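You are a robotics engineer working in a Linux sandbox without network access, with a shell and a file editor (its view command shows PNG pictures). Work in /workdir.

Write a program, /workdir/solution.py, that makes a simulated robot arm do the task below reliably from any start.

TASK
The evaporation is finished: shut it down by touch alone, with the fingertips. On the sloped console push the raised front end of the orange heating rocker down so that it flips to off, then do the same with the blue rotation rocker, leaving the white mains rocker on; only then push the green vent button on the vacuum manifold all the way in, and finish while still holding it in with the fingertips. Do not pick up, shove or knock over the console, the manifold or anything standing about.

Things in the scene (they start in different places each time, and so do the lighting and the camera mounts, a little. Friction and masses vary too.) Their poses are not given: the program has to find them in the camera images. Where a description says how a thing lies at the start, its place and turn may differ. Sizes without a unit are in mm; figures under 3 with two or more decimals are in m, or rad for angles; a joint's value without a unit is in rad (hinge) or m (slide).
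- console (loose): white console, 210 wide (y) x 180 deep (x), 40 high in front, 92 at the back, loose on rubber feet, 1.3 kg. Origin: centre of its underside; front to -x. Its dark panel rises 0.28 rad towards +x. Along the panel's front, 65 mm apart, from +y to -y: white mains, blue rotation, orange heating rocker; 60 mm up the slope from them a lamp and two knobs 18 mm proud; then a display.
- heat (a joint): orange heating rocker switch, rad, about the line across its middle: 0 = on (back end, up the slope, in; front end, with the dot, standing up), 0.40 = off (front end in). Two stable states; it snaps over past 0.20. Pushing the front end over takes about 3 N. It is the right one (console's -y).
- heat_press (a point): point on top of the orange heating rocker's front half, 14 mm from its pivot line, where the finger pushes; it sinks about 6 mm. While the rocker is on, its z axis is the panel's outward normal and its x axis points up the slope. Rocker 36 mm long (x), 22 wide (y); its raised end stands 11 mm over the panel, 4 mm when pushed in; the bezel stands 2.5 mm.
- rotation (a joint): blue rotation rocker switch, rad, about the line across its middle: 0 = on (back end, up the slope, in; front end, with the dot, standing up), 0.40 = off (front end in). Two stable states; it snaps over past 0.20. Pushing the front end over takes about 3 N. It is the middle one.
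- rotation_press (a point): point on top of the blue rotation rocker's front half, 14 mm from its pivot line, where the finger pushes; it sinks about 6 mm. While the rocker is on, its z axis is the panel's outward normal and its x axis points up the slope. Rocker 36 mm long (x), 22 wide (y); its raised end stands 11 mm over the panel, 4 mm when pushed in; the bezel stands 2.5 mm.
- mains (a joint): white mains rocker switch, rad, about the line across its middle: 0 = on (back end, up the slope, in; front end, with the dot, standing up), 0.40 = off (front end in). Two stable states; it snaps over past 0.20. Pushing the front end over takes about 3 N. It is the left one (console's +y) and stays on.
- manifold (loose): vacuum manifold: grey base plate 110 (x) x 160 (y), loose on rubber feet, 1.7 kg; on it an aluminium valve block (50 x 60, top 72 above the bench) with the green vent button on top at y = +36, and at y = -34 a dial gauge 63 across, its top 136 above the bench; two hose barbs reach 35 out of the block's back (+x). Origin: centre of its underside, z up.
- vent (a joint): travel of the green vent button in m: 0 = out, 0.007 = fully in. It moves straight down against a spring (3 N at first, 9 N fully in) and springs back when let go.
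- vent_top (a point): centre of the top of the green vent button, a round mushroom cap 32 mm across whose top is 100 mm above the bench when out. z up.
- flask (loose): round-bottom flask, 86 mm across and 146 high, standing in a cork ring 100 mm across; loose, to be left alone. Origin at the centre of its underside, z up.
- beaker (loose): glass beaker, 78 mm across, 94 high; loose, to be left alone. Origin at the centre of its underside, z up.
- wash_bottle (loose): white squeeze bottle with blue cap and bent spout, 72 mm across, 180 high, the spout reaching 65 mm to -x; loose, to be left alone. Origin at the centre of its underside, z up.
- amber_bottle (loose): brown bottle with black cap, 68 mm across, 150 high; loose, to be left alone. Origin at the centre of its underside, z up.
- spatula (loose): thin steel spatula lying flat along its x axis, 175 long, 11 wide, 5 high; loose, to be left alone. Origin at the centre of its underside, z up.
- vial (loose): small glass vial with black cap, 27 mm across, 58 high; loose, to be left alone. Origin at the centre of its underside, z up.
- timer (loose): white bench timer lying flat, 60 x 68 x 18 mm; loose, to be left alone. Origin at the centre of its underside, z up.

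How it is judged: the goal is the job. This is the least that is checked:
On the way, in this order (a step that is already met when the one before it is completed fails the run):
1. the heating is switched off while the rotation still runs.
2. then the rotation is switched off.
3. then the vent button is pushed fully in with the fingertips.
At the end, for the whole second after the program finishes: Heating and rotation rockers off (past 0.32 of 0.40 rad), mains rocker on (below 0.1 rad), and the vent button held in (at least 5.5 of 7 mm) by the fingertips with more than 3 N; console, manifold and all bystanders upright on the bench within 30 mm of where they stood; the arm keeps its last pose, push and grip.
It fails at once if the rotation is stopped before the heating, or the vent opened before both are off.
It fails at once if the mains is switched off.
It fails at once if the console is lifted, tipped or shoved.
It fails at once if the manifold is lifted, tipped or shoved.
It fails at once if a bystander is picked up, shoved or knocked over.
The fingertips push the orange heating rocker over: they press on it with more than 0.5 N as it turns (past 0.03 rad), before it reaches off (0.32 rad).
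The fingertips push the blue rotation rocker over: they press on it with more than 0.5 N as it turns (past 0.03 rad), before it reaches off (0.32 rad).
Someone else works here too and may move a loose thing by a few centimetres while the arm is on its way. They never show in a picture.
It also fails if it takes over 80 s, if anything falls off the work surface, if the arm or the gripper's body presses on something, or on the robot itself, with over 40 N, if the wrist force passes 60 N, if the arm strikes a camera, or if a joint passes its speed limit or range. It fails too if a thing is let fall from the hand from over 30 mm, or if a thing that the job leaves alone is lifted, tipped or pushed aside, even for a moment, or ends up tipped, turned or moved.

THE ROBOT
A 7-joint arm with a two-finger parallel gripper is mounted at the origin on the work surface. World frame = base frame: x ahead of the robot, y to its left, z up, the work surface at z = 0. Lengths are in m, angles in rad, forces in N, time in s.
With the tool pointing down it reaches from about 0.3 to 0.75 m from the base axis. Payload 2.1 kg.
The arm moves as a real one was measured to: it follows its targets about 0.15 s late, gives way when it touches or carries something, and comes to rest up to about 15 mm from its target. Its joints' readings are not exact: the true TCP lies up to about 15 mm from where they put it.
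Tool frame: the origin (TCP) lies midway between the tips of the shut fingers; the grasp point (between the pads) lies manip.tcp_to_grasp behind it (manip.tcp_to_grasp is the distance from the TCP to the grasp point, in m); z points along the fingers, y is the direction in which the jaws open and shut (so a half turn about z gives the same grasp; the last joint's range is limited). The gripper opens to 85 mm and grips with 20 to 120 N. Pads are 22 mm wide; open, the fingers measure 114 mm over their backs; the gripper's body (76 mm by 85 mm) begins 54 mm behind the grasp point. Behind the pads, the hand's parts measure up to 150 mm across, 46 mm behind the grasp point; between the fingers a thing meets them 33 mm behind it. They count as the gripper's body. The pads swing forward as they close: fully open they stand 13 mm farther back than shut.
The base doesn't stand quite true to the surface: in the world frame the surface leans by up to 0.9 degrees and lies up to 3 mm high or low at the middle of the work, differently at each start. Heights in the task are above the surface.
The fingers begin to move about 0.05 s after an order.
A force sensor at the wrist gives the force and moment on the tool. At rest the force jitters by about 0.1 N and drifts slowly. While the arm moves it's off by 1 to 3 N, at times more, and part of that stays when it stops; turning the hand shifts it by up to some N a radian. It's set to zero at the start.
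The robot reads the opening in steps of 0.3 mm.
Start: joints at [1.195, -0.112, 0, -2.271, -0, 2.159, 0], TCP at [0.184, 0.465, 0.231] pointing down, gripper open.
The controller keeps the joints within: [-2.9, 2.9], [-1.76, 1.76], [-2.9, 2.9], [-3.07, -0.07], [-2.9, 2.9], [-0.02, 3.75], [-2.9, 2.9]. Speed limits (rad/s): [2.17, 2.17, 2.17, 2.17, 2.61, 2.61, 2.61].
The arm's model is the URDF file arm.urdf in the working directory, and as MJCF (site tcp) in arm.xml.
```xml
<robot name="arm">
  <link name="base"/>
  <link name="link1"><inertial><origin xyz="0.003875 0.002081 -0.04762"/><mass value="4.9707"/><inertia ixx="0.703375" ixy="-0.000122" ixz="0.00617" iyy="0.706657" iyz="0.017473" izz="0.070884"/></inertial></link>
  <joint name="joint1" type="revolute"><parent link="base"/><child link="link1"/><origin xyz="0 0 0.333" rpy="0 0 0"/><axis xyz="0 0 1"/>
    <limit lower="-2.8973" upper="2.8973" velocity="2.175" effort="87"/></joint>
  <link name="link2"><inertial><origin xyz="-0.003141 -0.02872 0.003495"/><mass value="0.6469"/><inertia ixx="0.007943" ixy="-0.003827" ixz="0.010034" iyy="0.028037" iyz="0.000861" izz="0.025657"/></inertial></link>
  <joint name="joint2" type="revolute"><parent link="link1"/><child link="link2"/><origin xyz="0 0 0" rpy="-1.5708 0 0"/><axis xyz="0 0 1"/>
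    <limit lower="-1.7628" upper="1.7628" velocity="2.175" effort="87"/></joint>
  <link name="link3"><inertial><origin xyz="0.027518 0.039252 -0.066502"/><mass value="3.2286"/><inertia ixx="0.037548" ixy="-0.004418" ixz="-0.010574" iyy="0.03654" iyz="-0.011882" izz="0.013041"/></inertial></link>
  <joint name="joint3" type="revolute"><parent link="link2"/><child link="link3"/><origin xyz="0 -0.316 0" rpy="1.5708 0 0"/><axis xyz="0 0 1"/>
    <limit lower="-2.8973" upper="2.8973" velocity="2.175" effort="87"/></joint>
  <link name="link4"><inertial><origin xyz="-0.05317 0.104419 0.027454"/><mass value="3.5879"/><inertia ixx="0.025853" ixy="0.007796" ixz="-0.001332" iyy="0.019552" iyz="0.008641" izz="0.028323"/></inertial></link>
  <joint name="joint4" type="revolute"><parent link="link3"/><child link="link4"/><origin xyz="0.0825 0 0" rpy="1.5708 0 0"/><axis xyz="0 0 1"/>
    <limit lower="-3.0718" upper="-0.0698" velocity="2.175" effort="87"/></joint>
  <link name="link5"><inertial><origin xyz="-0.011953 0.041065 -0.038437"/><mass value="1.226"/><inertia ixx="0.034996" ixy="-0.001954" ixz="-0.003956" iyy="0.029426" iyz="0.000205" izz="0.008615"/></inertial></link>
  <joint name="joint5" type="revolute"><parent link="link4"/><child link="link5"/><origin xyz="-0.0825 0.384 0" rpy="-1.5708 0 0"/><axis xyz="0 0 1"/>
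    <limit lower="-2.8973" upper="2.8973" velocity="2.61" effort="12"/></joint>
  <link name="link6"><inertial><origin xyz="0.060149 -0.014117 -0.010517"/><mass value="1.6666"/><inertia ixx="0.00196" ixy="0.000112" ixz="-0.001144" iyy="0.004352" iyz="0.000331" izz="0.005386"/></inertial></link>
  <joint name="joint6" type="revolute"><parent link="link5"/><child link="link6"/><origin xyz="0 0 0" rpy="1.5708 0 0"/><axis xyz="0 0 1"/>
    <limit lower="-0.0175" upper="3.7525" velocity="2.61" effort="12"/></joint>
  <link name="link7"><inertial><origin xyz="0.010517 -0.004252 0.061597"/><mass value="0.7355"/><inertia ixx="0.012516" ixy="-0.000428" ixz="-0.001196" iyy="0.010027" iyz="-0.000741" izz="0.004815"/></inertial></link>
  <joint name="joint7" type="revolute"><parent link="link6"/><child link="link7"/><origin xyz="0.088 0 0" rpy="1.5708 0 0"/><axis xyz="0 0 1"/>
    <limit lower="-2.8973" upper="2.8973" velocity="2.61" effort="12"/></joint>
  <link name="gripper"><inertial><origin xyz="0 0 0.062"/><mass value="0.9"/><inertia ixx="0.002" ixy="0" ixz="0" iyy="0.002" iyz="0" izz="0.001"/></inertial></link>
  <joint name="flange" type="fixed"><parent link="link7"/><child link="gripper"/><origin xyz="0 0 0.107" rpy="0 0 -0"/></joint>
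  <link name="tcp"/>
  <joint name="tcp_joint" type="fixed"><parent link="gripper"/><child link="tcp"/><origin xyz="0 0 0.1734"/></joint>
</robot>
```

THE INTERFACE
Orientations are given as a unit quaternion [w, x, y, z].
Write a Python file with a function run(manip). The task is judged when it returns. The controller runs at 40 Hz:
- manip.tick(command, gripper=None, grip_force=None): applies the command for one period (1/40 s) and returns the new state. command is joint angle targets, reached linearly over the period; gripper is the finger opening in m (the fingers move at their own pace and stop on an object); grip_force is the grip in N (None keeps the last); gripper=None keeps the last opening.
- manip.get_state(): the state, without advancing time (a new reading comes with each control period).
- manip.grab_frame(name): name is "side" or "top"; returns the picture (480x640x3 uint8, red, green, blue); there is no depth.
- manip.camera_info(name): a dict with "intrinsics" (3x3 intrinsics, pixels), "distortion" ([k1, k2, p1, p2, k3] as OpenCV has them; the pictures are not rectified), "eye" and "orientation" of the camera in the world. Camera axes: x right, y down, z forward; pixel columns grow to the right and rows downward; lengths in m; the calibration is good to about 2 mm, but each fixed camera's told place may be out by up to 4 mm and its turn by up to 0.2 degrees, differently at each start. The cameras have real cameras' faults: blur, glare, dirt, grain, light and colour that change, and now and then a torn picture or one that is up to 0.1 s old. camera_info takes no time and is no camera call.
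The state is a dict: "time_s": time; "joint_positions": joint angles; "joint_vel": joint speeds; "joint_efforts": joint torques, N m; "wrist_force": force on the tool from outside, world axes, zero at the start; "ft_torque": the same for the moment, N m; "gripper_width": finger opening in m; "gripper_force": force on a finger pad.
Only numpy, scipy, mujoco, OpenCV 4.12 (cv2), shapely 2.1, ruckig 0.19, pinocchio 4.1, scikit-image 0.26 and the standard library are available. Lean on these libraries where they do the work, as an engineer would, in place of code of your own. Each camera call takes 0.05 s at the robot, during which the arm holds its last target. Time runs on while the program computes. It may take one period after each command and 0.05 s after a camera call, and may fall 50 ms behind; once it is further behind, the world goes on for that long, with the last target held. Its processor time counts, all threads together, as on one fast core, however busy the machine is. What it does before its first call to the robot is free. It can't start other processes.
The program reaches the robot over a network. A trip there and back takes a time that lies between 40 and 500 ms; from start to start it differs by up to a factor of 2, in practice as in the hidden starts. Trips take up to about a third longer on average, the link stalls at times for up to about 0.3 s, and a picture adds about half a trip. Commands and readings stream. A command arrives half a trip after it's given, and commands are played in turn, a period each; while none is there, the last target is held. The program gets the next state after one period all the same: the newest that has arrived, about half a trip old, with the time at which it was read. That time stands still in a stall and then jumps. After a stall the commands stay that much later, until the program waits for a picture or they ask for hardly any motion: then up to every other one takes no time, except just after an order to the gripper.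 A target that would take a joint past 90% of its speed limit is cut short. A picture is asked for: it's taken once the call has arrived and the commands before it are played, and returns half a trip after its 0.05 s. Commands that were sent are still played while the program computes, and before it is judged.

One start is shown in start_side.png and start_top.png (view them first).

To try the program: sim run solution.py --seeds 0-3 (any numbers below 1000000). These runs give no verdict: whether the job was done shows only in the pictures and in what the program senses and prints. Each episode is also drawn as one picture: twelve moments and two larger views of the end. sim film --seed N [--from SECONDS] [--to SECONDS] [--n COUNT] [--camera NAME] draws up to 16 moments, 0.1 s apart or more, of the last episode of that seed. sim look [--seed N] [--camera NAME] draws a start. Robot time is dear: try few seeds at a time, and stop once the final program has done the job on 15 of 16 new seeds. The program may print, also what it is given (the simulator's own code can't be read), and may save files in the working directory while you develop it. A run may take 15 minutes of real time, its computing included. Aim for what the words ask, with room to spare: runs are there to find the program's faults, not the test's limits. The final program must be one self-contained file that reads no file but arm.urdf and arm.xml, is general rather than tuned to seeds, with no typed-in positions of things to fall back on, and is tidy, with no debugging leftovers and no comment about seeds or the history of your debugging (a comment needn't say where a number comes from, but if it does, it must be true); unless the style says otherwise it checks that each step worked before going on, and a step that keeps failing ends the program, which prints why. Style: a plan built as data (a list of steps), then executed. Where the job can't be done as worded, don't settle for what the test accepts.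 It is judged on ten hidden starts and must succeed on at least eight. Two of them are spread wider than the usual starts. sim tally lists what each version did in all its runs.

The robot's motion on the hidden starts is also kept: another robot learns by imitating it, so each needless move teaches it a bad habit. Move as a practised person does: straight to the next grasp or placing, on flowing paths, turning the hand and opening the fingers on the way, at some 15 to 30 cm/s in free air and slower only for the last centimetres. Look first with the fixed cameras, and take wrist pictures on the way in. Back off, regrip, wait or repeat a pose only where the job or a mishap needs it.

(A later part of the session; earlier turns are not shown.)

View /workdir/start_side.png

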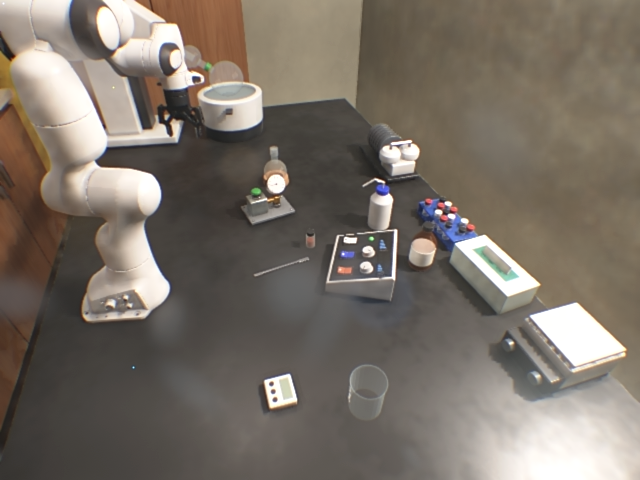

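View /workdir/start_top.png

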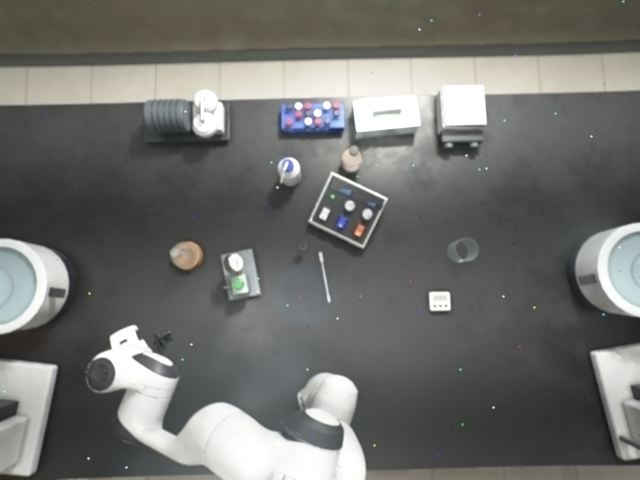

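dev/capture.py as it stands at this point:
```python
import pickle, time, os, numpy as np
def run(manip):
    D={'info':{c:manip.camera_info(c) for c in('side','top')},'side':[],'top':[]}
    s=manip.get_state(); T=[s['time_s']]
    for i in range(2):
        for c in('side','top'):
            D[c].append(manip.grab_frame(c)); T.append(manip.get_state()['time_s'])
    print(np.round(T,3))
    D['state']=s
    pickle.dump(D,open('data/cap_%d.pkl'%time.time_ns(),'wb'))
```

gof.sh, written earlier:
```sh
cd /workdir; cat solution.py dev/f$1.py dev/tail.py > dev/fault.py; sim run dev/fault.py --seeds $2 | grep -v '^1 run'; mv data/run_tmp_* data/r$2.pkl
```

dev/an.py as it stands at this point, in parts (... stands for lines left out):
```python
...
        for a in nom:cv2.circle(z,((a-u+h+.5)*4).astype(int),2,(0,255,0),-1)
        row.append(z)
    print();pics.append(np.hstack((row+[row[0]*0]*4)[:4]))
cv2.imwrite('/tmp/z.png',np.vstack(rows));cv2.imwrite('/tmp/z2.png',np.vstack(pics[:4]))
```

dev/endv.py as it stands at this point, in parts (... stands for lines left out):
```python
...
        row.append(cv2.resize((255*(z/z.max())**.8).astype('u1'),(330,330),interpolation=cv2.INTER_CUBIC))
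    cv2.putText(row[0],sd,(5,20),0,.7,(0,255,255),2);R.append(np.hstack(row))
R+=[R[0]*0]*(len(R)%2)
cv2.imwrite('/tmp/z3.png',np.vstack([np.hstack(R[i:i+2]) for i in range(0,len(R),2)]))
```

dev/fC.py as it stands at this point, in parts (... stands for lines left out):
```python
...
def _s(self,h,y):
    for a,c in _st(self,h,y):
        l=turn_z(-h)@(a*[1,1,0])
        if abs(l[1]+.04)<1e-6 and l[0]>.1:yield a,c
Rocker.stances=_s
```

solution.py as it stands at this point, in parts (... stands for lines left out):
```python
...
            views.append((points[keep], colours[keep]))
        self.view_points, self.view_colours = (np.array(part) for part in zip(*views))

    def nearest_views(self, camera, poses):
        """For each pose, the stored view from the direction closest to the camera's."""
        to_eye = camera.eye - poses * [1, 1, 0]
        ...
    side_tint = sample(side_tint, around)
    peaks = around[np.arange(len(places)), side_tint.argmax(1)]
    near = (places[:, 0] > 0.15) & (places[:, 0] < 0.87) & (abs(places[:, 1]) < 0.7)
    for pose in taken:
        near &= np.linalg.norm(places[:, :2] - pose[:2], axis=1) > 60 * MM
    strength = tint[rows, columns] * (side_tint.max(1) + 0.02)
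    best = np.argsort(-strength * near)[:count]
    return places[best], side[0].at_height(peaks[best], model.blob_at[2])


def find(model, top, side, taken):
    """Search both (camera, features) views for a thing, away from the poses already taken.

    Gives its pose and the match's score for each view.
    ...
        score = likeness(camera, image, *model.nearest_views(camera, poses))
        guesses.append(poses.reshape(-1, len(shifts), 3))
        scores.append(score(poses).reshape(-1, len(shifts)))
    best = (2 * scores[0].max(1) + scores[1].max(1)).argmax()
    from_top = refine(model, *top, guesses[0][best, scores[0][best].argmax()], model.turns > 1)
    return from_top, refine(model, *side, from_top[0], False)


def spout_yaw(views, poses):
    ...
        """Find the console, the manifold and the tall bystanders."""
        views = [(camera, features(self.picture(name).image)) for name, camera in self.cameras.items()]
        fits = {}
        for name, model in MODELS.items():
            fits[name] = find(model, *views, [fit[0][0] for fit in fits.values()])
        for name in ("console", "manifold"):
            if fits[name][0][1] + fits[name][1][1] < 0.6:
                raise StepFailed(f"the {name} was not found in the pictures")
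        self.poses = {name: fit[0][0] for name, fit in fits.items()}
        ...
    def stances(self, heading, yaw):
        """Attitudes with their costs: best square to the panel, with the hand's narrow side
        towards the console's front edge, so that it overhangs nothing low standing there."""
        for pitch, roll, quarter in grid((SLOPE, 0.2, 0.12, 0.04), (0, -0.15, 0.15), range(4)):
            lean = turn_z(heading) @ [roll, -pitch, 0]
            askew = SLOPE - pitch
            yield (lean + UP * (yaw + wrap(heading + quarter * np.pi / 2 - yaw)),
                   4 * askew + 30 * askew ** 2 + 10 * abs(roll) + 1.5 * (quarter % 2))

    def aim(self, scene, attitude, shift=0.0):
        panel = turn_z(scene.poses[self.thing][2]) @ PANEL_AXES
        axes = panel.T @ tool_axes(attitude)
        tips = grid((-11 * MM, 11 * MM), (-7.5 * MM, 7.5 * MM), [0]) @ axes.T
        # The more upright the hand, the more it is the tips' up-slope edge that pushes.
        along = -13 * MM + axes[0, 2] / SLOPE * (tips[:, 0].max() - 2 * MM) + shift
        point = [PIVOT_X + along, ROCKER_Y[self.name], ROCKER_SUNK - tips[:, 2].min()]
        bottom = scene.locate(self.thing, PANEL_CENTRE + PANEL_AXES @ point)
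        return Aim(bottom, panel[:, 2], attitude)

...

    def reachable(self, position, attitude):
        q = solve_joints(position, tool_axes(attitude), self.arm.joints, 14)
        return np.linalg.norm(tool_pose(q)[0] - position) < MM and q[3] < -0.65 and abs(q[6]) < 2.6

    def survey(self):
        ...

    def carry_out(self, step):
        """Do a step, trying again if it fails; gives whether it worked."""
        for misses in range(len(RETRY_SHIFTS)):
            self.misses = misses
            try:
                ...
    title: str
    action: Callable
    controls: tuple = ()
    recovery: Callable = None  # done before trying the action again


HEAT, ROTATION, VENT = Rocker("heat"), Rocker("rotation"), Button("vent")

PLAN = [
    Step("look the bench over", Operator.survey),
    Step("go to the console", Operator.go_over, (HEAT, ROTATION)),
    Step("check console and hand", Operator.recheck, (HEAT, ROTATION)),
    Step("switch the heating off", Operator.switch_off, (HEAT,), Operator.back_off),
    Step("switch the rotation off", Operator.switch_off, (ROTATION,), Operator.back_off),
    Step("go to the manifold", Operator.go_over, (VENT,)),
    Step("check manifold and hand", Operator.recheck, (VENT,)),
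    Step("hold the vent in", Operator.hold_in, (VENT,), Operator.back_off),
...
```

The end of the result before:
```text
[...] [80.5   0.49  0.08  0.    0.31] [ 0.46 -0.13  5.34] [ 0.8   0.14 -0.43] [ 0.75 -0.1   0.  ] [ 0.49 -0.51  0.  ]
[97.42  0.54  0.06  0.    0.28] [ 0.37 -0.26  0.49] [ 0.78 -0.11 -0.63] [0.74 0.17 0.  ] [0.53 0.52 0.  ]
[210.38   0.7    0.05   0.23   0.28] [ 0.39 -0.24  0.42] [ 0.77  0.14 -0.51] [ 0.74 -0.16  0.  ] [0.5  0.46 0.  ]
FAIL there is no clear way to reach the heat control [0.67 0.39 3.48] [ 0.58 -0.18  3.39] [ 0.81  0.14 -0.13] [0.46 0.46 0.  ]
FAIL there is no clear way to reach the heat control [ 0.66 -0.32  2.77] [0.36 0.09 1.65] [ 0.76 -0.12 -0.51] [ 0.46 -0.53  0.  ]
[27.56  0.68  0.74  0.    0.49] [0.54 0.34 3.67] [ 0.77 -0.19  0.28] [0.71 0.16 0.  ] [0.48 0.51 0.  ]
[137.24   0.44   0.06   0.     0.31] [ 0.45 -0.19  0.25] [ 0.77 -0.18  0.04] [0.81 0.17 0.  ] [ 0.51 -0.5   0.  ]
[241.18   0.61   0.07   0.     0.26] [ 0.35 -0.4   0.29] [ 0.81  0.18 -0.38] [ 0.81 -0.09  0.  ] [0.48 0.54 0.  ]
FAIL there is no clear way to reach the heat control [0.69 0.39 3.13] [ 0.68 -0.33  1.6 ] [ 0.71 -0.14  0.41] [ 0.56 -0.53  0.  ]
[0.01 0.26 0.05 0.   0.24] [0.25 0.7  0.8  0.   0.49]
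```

```bash
cd /workdir; python - <<'E'
s=open('solution.py').read()
def rep(a,b):
    global s
    assert a in s,a
    s=s.replace(a,b)
rep('''        for pitch, roll, quarter in grid((SLOPE, 0.2, 0.12, 0.04), (0, -0.15, 0.15), range(4)):
            lean = turn_z(heading) @ [roll, -pitch, 0]
            askew = SLOPE - pitch
''','''        for pitch, roll, quarter in grid((0, 0.08, 0.16, 0.28, 0.42), np.arange(-2, 3) * 0.15, range(4)):
            lean = turn_z(heading) @ [roll, pitch - SLOPE, 0]
            askew = np.hypot(pitch, roll)
''')
rep("4 * askew + 30 * askew ** 2 + 10 * abs(roll) + 1.5","4 * askew + 30 * askew ** 2 + 5 * abs(roll) + 1.5")
rep('''        # The more upright the hand, the more it is the tips' up-slope edge that pushes.
        along = -13 * MM + axes[0, 2] / SLOPE * (tips[:, 0].max() - 2 * MM) + shift
        point = [PIVOT_X + along, ROCKER_Y[self.name], ROCKER_SUNK - tips[:, 2].min()]
''','''        # The more the hand is askew to the panel, the more it is the tips' low edge that pushes.
        x, y = np.clip(axes[:2, 2] / SLOPE, -1, 1) * (tips[:, :2].max(0) - 2 * MM)
        point = [PIVOT_X - 13 * MM + x + shift, ROCKER_Y[self.name] + y, ROCKER_SUNK - tips[:, 2].min()]
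''')
rep('''        return np.linalg.norm(tool_pose(q)[0] - position) < MM and q[3] < -0.65 and abs(q[6]) < 2.6''','''        at_ease = -2.92 < q[3] < -0.65 and abs(q[6]) < 2.6
        return at_ease and np.linalg.norm(tool_pose(q)[0] - position) < MM''')
open('solution.py','w').write(s)
E
sed -i 's/lim<.1/lim<.04/; s/v>.68/v>.71/' dev/mc.py
export OMP_NUM_THREADS=1; python dev/mc.py 0 & python dev/mc.py 1 > /tmp/f; wait; cat /tmp/f
sed -i 's/abs(l\[1\]+.04)<1e-6 and l\[0\]>.1/abs(l[1]-.14)<1e-6 and l[0]>.2/' dev/fC.py; bash dev/gof.sh C 13; python dev/an.py 13; python dev/endv.py 13; python -c "
import cv2,numpy as np
a=cv2.imread('/tmp/z.png');b=cv2.imread('/tmp/z3.png');cv2.imwrite('/tmp/z.png',np.vstack([a,b]))"
```

View /tmp/z.png

```text
FAIL there is no clear way to reach the heat control [ 0.59 -0.22  3.2 ] [0.62 0.08 3.65] [ 0.72 -0.18 -0.02] [ 0.56 -0.5   0.  ]
[0.02 0.23 0.05 0.   0.22] [0.27 0.7  0.8  0.   0.49]
FAIL there is no clear way to reach the heat control [0.67 0.39 3.48] [ 0.58 -0.18  3.39] [ 0.81  0.14 -0.13] [0.46 0.46 0.  ]
FAIL there is no clear way to reach the heat control [0.69 0.39 3.13] [ 0.68 -0.33  1.6 ] [ 0.71 -0.14  0.41] [ 0.56 -0.53  0.  ]
[0.01 0.26 0.05 0.   0.24] [0.25 0.7  0.8  0.   0.49]
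seed 13: ran (19.42 s, 0.2 s of it while the program computed)
  peaks (forces smoothed over 0.04 s; joint_speed as a share of its limit): {'wrist_N': 14.77, 'joint_speed': 0.7}
  printed:
    Heating and rotation are off, and the vent is held in.
seed 13 drawn, picture: /workdir/pics/film_31_13.png
13 lat [1.2 0.3] h -4.9 peakF 10.3 tip err [-4.3  4.7 -3.4] dq [-1.2  2.1  4.7 -7.2 11.3 -4.  -0. ] z [-1.   1.6]
13 lat [1.4 0.8] h -1.0 peakF 8.8 tip err [-4.2  4.5 -2.5] dq [-1.2  0.   5.  -6.7  8.2 -5.1 -0. ] z [-4.5  0.8]
13 lat [-1.8 -1.1] h 1.5 peakF 14.3 tip err [-6.8  1.4 -3.9] dq [-0.8  0.4  5.1 -6.6  6.5 -8.7  0. ] z [-5.   1.5]
    top [-0.9  0.6] 0.73    side [-3.   0.2 -3.3  0.3] 0.89    top [-0.5  0.2] 0.68    side [-3.2  1.5 -2.1  1.5] 0.96
```

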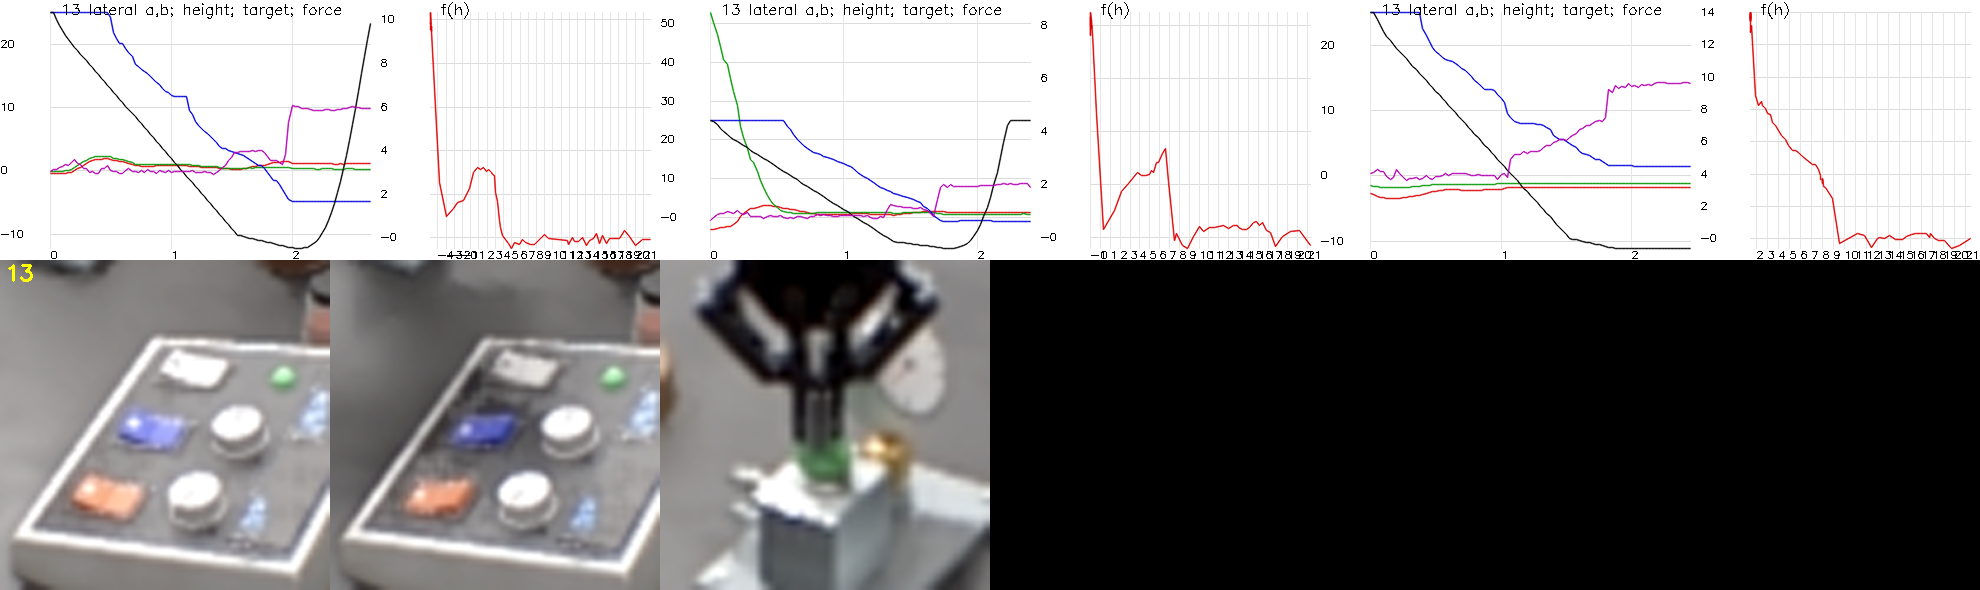

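```bash
cd /workdir; md5sum solution.py; sim run solution.py --seeds 100-103; sim run solution.py --seeds 104-107; sim film --seed 100 --n 2 --camera side; python -c "
import cv2,glob,os
f=max(glob.glob('pics/*'),key=os.path.getmtime);print(f,cv2.imread(f).shape)"
```

```text
cfa4fc88b4bef1b1b36c56455fd5e5fd  solution.py
seed 100: ran (16.94 s, 0.17 s of it while the program computed)
  peaks (forces smoothed over 0.04 s; joint_speed as a share of its limit): {'wrist_N': 16.01, 'joint_speed': 0.65}
  printed:
    Heating and rotation are off, and the vent is held in.
seed 101: ran (21.46 s, 0.38 s of it while the program computed)
  peaks (forces smoothed over 0.04 s; joint_speed as a share of its limit): {'wrist_N': 15.4, 'joint_speed': 0.39}
  printed:
    Heating and rotation are off, and the vent is held in.
seed 102: ran (18.44 s, 0.19 s of it while the program computed)
  peaks (forces smoothed over 0.04 s; joint_speed as a share of its limit): {'wrist_N': 17.94, 'joint_speed': 0.37}
  printed:
    Heating and rotation are off, and the vent is held in.
seed 103: ran (20.14 s, 0.25 s of it while the program computed)
  peaks (forces smoothed over 0.04 s; joint_speed as a share of its limit): {'wrist_N': 14.07, 'joint_speed': 0.53}
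  printed:
    Heating and rotation are off, and the vent is held in.
seed 100 drawn, picture: /workdir/pics/film_35_100.png
seed 101 drawn, picture: /workdir/pics/film_35_101.png
seed 102 drawn, picture: /workdir/pics/film_35_102.png
seed 103 drawn, picture: /workdir/pics/film_35_103.png
4 run
seed 104: ran (2.09 s, 0.17 s of it while the program computed)
  peaks (forces smoothed over 0.04 s; joint_speed as a share of its limit): {'wrist_N': 0.05, 'joint_speed': 0.0}
  printed:
    go to the console: there is no clear way to reach the heat control
    go to the console: there is no clear way to reach the heat control
    go to the console: there is no clear way to reach the heat control
    Stopped: the step 'go to the console' kept failing.
seed 105: ran (19.39 s, 0.82 s of it while the program computed)
  peaks (forces smoothed over 0.04 s; joint_speed as a share of its limit): {'wrist_N': 15.37, 'joint_speed': 0.37}
  printed:
    Heating and rotation are off, and the vent is held in.
seed 106: ran (19.08 s, 0.27 s of it while the program computed)
  peaks (forces smoothed over 0.04 s; joint_speed as a share of its limit): {'wrist_N': 14.98, 'joint_speed': 0.33}
  printed:
    Heating and rotation are off, and the vent is held in.
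seed 107: ran (18.19 s, 0.59 s of it while the program computed)
  peaks (forces smoothed over 0.04 s; joint_speed as a share of its limit): {'wrist_N': 14.7, 'joint_speed': 0.28}
  printed:
    Heating and rotation are off, and the vent is held in.
seed 105 drawn, picture: /workdir/pics/film_39_105.png
seed 106 drawn, picture: /workdir/pics/film_39_106.png
seed 107 drawn, picture: /workdir/pics/film_39_107.png
4 run
picture: /workdir/pics/part_0_100.png
pics/part_0_100.png (450, 1200, 3)
```

```bash
cd /workdir; sim run dev/capture.py --seeds 104 >/dev/null; mv data/cap_* data/s104.pkl; cat > dev/t6.py <<'E'
import os,sys,time;os.chdir('/workdir');sys.path.insert(0,'.')
import pickle,numpy as np,cv2
from solution import *
np.set_printoptions(precision=3,suppress=True,linewidth=170)
D=pickle.load(open(f'data/s{sys.argv[1]}.pkl','rb'))
C={c:FixedCamera(D['info'][c]) for c in('top','side')};V=[(C[c],features(C[c].develop(D[c][0]))) for c in C];f={}
I={c:cv2.resize(cv2.remap(D[c][0],*C[c].maps,1)[...,::-1],None,fx=3,fy=3,interpolation=2) for c in C}
for n,m in MODELS.items():
    f[n]=find(m,*V,[x[0][0] for x in f.values()]);print(n,f[n]);p=f[n][0][0]
    if n[0]=='w':p[2]=spout_yaw(V,[a for a,_ in f[n]]);print(p)
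    for c in C:
        for u in C[c].project(place(p,np.array([m.blob_at]+[np.array([x,y,h])*MM for x,y,r,h in m.columns]))):cv2.circle(I[c],(u*3+1).astype(int),3,(0,0,255),-1)
cv2.imwrite('/tmp/z.png',np.hstack([I['top'][250:1150,420:1500],I['side'][380:1280,560:1460]]))
E
python dev/t6.py 104
```

View /tmp/z.png

```text
console ((array([0.532, 0.321, 0.765]), np.float32(0.7040518)), (array([0.532, 0.324, 0.765]), np.float32(0.5654216)))
manifold ((array([ 0.504, -0.284,  6.061]), np.float32(0.5533497)), (array([ 0.502, -0.282,  6.061]), np.float32(0.5770447)))
wash bottle ((array([0.758, 0.176, 0.   ]), np.float32(0.7071499)), (array([0.755, 0.173, 0.   ]), np.float32(0.6830346)))
[0.758 0.176 0.218]
amber bottle ((array([ 0.781, -0.163,  0.   ]), np.float32(0.48217234)), (array([ 0.776, -0.167,  0.   ]), np.float32(0.46540895)))
flask ((array([0.573, 0.269, 0.   ]), np.float32(0.30975795)), (array([0.58 , 0.263, 0.   ]), np.float32(0.13617562)))
```

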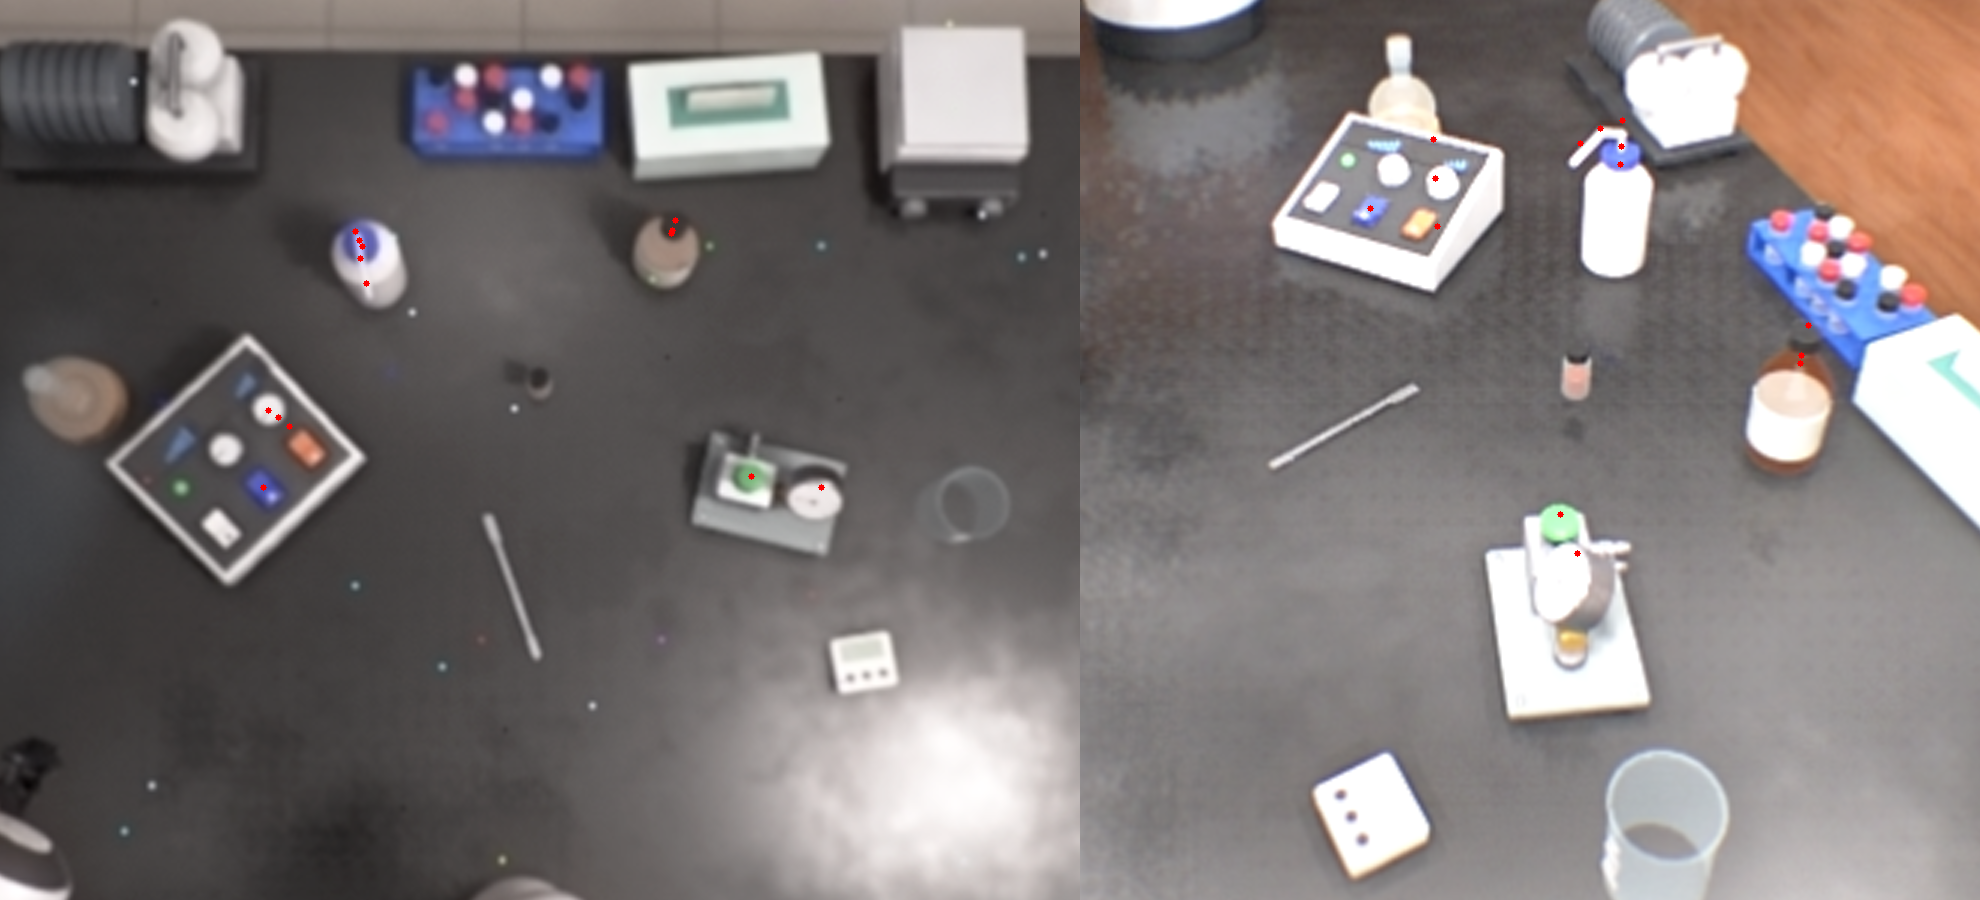

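```bash
cd /workdir; python - <<'E'
s=open('solution.py').read()
def rep(a,b):
    global s
    assert a in s,a
    s=s.replace(a,b)
rep('''    for pose in taken:
        near &= np.linalg.norm(places[:, :2] - pose[:2], axis=1) > 60 * MM
''','''    free = np.flatnonzero(near & ~shapely.contains_xy(taken, places[:, :2]))
    if not len(free):
        raise StepFailed("the top picture shows nothing of the colour looked for")
''')
rep("    best = np.argsort(-strength * near)[:count]","    best = free[np.argsort(-strength[free])[:count]]")
rep("away from the poses already taken.","outside the area already taken.")
rep('''        fits = {}
        for name, model in MODELS.items():
            fits[name] = find(model, *views, [fit[0][0] for fit in fits.values()])
''','''        fits, taken = {}, shapely.Polygon()
        for name, model in MODELS.items():
            fits[name] = find(model, *views, taken)
            taken |= model.footprint(fits[name][0][0]).buffer(15 * MM)
''')
rep('''    def nearest_views(''','''    def footprint(self, pose):
        return shapely.convex_hull(shapely.multipoints(place(pose, self.points[::37])[:, :2]))

    def nearest_views(''')
rep("(side_tint.max(1) + 0.02)","(side_tint.max(1) + 0.05)")
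rep('''    best = (2 * scores[0].max(1) + scores[1].max(1)).argmax()
    from_top = refine(model, *top, guesses[0][best, scores[0][best].argmax()], model.turns > 1)
    return from_top, refine(model, *side, from_top[0], False)
''','''    totals = (2 * scores[0].max(1) + scores[1].max(1)).reshape(-1, model.turns)
    fits = []
    for blob in np.argsort(-totals.max(1))[:3]:
        if totals[blob].max() >= totals.max() - 0.35:
            best = blob * model.turns + totals[blob].argmax()
            above = refine(model, *top, guesses[0][best, scores[0][best].argmax()], model.turns > 1)
            fits.append((above, refine(model, *side, above[0], False)))
    return max(fits, key=lambda fit: 2 * fit[0][1] + fit[1][1])
''')
rep("        for misses in range(len(RETRY_SHIFTS)):","        for misses in range(step.tries):")
rep("  # done before trying the action again\n","  # done before trying the action again\n    tries: int = len(RETRY_SHIFTS)\n")
rep("Operator.go_over, (HEAT, ROTATION))","Operator.go_over, (HEAT, ROTATION), tries=1)")
rep("Operator.go_over, (VENT,))","Operator.go_over, (VENT,), tries=1)")
rep("kept failing.","failed.")
open('solution.py','w').write(s)
E
cat > dev/t7.py <<'E'
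import os,sys,time,glob;os.chdir('/workdir');sys.path.insert(0,'.')
import pickle,numpy as np,cv2
import solution as S
from solution import *
np.set_printoptions(precision=2,suppress=True,linewidth=170)
class Fake:
    def __init__(s,D):s.D=D
    def camera_info(s,n):return s.D['info'][n]
    def grab_frame(s,n):return s.D[n][0]
    def get_state(s):return s.D['state']
of=S.find;T=[]
def f(*a):
    r=of(*a);print(f'{r[0][1]:.2f} {r[1][1]:.2f}',r[0][0][:2],end=' | ');return r
S.find=f
for sd in sys.argv[1:]:
    D=pickle.load(open(f'data/s{sd}.pkl','rb'));sc=Scene(Fake(D));print(sd,end=': ');t=time.process_time();sc.survey();print(round(time.process_time()-t,2))
    c=sc.cameras['top'];I=cv2.remap(D['top'][0],*c.maps,1)[...,::-1].copy()
    for n,m in MODELS.items():cv2.polylines(I,[c.project(np.c_[shapely.get_coordinates(m.footprint(sc.poses[n]))][:,[0,1,1]]*[1,1,0]+.03*UP).round().astype('i4')],1,(0,0,255))
    T.append(I[110:340,120:520])
T+=[T[0]*0]*(-len(T)%5);cv2.imwrite('/tmp/z.png',np.vstack([np.hstack(T[i:i+5]) for i in range(0,len(T),5)]))
E
for s in $(seq 200 217); do sim run dev/capture.py --seeds $s >/dev/null; mv data/cap_* data/s$s.pkl; done
OMP_NUM_THREADS=1 python dev/t7.py 104 $(seq 0 15) $(seq 200 217)
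```

View /tmp/z.png

```text
104: 0.70 0.57 [0.53 0.32] | 0.55 0.58 [ 0.5  -0.28] | 0.71 0.68 [0.76 0.18] | 0.48 0.47 [ 0.78 -0.16] | 0.48 0.04 [0.61 0.52] | 0.54
0: 0.66 0.56 [0.48 0.29] | 0.62 0.52 [ 0.46 -0.1 ] | 0.71 0.80 [0.78 0.11] | 0.51 0.42 [ 0.78 -0.15] | 0.48 0.44 [0.51 0.53] | 0.67
1: 0.70 0.63 [ 0.43 -0.32] | 0.56 0.54 [0.47 0.15] | 0.62 0.64 [ 0.77 -0.13] | 0.54 0.50 [0.79 0.12] | 0.56 0.52 [ 0.55 -0.52] | 0.55
2: 0.73 0.48 [0.56 0.19] | 0.54 0.41 [ 0.47 -0.29] | 0.73 0.76 [ 0.74 -0.14] | 0.49 0.38 [0.78 0.16] | 0.57 0.56 [ 0.52 -0.53] | 0.42
3: 0.66 0.33 [ 0.46 -0.23] | 0.52 0.44 [0.53 0.14] | 0.54 0.46 [0.74 0.2 ] | 0.47 0.20 [ 0.76 -0.17] | 0.45 0.54 [0.49 0.46] | 0.45
4: 0.76 0.64 [0.62 0.11] | 0.56 0.56 [ 0.54 -0.16] | 0.72 0.74 [0.82 0.12] | 0.52 0.41 [ 0.75 -0.1 ] | 0.52 0.55 [ 0.53 -0.47] | 0.48
5: 0.68 0.59 [ 0.56 -0.26] | 0.42 0.42 [0.44 0.36] | 0.51 0.71 [ 0.75 -0.08] | 0.49 0.34 [0.78 0.16] | 0.47 0.41 [0.53 0.53] | 0.46
6: 0.75 0.71 [0.51 0.08] | 0.60 0.66 [ 0.52 -0.22] | 0.73 0.78 [ 0.72 -0.17] | 0.55 0.60 [0.76 0.22] | 0.48 0.58 [ 0.52 -0.47] | 0.7
7: 0.72 0.26 [ 0.52 -0.18] | 0.58 0.54 [0.5  0.28] | 0.50 0.75 [0.75 0.19] | 0.38 0.27 [ 0.76 -0.13] | 0.48 0.45 [0.47 0.48] | 0.83
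8: 0.73 0.65 [0.51 0.28] | 0.57 0.64 [ 0.55 -0.29] | 0.71 0.73 [ 0.73 -0.2 ] | 0.53 0.57 [0.76 0.16] | 0.53 0.37 [0.47 0.49] | 0.79
9: 0.63 0.56 [ 0.62 -0.13] | 0.53 0.51 [0.59 0.15] | 0.55 0.78 [0.78 0.14] | 0.45 0.46 [ 0.8  -0.09] | 0.48 0.59 [ 0.55 -0.46] | 0.81
10: 0.70 0.66 [0.51 0.25] | 0.59 0.57 [ 0.5  -0.23] | 0.74 0.76 [ 0.74 -0.14] | 0.50 0.42 [0.8  0.14] | 0.49 0.57 [ 0.51 -0.45] | 0.8
11: 0.61 0.61 [0.4  0.34] | 0.51 0.61 [ 0.53 -0.29] | 0.31 0.70 [ 0.74 -0.18] | 0.41 0.57 [0.72 0.21] | 0.45 0.54 [ 0.48 -0.52] | 0.94
12: 0.70 0.67 [ 0.56 -0.24] | 0.61 0.64 [0.6  0.22] | 0.68 0.79 [0.77 0.14] | 0.53 0.53 [ 0.81 -0.07] | 0.53 0.66 [0.55 0.44] | 0.83
13: 0.70 0.50 [ 0.59 -0.08] | 0.49 0.44 [0.62 0.27] | 0.71 0.76 [ 0.8  -0.11] | 0.42 0.37 [0.76 0.17] | 0.38 0.51 [0.53 0.49] | 0.79
14: 0.69 0.67 [ 0.66 -0.13] | 0.59 0.63 [0.45 0.14] | 0.59 0.77 [0.73 0.23] | 0.40 0.41 [ 0.83 -0.06] | 0.54 0.65 [0.5  0.55] | 0.79
15: 0.72 0.51 [0.61 0.34] | 0.41 0.55 [ 0.6  -0.27] | 0.63 0.80 [0.75 0.13] | 0.28 0.40 [ 0.81 -0.12] | 0.41 0.52 [ 0.53 -0.55] | 0.8
200: 0.74 0.66 [0.53 0.33] | 0.58 0.58 [ 0.53 -0.15] | 0.64 0.81 [0.74 0.15] | 0.56 0.48 [ 0.78 -0.11] | 0.51 0.14 [0.53 0.54] | 0.82
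201: 0.74 0.58 [0.52 0.25] | 0.55 0.64 [ 0.57 -0.28] | 0.70 0.75 [0.72 0.12] | 0.53 0.58 [ 0.72 -0.15] | 0.55 0.65 [0.57 0.48] | 0.78
202: 0.70 0.42 [0.54 0.14] | 0.58 0.55 [ 0.54 -0.29] | 0.72 0.76 [ 0.79 -0.14] | 0.45 0.49 [0.74 0.18] | 0.54 0.56 [ 0.46 -0.49] | 0.82
203: 0.74 0.69 [0.62 0.26] | 0.58 0.67 [ 0.54 -0.29] | 0.72 0.83 [ 0.75 -0.09] | 0.50 0.56 [0.79 0.22] | 0.49 0.62 [0.49 0.49] | 0.8
204: 0.63 0.54 [0.55 0.19] | 0.59 0.61 [ 0.42 -0.33] | 0.45 0.80 [0.75 0.14] | 0.40 0.29 [ 0.75 -0.15] | 0.48 0.59 [0.5 0.5] | 0.88
205: 0.73 0.44 [0.57 0.31] | 0.59 0.60 [ 0.43 -0.29] | 0.59 0.79 [0.75 0.17] | 0.31 0.42 [ 0.8  -0.12] | 0.54 0.26 [0.57 0.52] | 0.83
206: 0.69 0.64 [0.57 0.27] | 0.57 0.57 [ 0.46 -0.24] | 0.71 0.79 [0.74 0.17] | 0.59 0.58 [ 0.74 -0.16] | 0.42 0.42 [0.5  0.55] | 0.85
207: 0.74 0.52 [0.45 0.24] | 0.57 0.57 [ 0.62 -0.29] | 0.60 0.77 [0.77 0.15] | 0.30 0.31 [ 0.74 -0.18] | 0.53 0.40 [ 0.48 -0.53] | 0.88
208: 0.70 0.72 [0.65 0.12] | 0.57 0.58 [ 0.51 -0.16] | 0.63 0.74 [0.81 0.13] | 0.46 0.50 [ 0.81 -0.15] | 0.44 0.59 [ 0.46 -0.44] | 0.75
209: 0.70 0.57 [ 0.5  -0.26] | 0.56 0.59 [0.54 0.31] | 0.38 0.79 [0.78 0.12] | 0.26 0.28 [ 0.8  -0.22] | 0.50 0.57 [ 0.51 -0.46] | 0.86
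210: 0.73 0.68 [ 0.57 -0.14] | 0.59 0.58 [0.56 0.21] | 0.51 0.65 [ 0.78 -0.15] | 0.48 0.50 [0.75 0.23] | 0.51 0.59 [ 0.49 -0.47] | 0.83
211: 0.64 0.67 [0.61 0.22] | 0.52 0.58 [ 0.46 -0.29] | 0.66 0.76 [0.81 0.17] | 0.46 0.56 [ 0.74 -0.17] | 0.47 0.59 [ 0.51 -0.49] | 0.78
212: 0.74 0.54 [ 0.58 -0.25] | 0.52 0.39 [0.42 0.18] | 0.71 0.79 [ 0.77 -0.15] | 0.48 0.44 [0.8  0.18] | 0.37 0.52 [0.55 0.5 ] | 0.82
213: 0.69 0.26 [ 0.55 -0.24] | 0.55 0.59 [0.58 0.18] | 0.58 0.79 [0.74 0.2 ] | 0.27 0.39 [ 0.8  -0.19] | 0.45 0.59 [0.47 0.52] | 0.88
214: 0.62 0.74 [0.59 0.15] | 0.57 0.62 [ 0.58 -0.09] | 0.47 0.79 [ 0.68 -0.24] | 0.51 0.55 [0.77 0.15] | 0.59 0.62 [0.49 0.5 ] | 0.86
215: 0.52 0.39 [0.53 0.19] | 0.59 0.46 [ 0.47 -0.23] | 0.62 0.37 [ 0.77 -0.14] | 0.27 0.28 [0.73 0.2 ] | 0.47 0.57 [0.46 0.49] | 0.93
216: 0.76 0.39 [0.53 0.15] | 0.65 0.31 [ 0.46 -0.13] | 0.72 0.75 [ 0.77 -0.18] | 0.42 0.25 [0.76 0.13] | 0.36 0.40 [0.47 0.51] | 0.9
217: 0.67 0.58 [0.51 0.2 ] | 0.56 0.51 [ 0.51 -0.19] | 0.62 0.70 [ 0.74 -0.18] | 0.49 0.53 [0.76 0.13] | 0.54 0.49 [0.44 0.51] | 0.84
```

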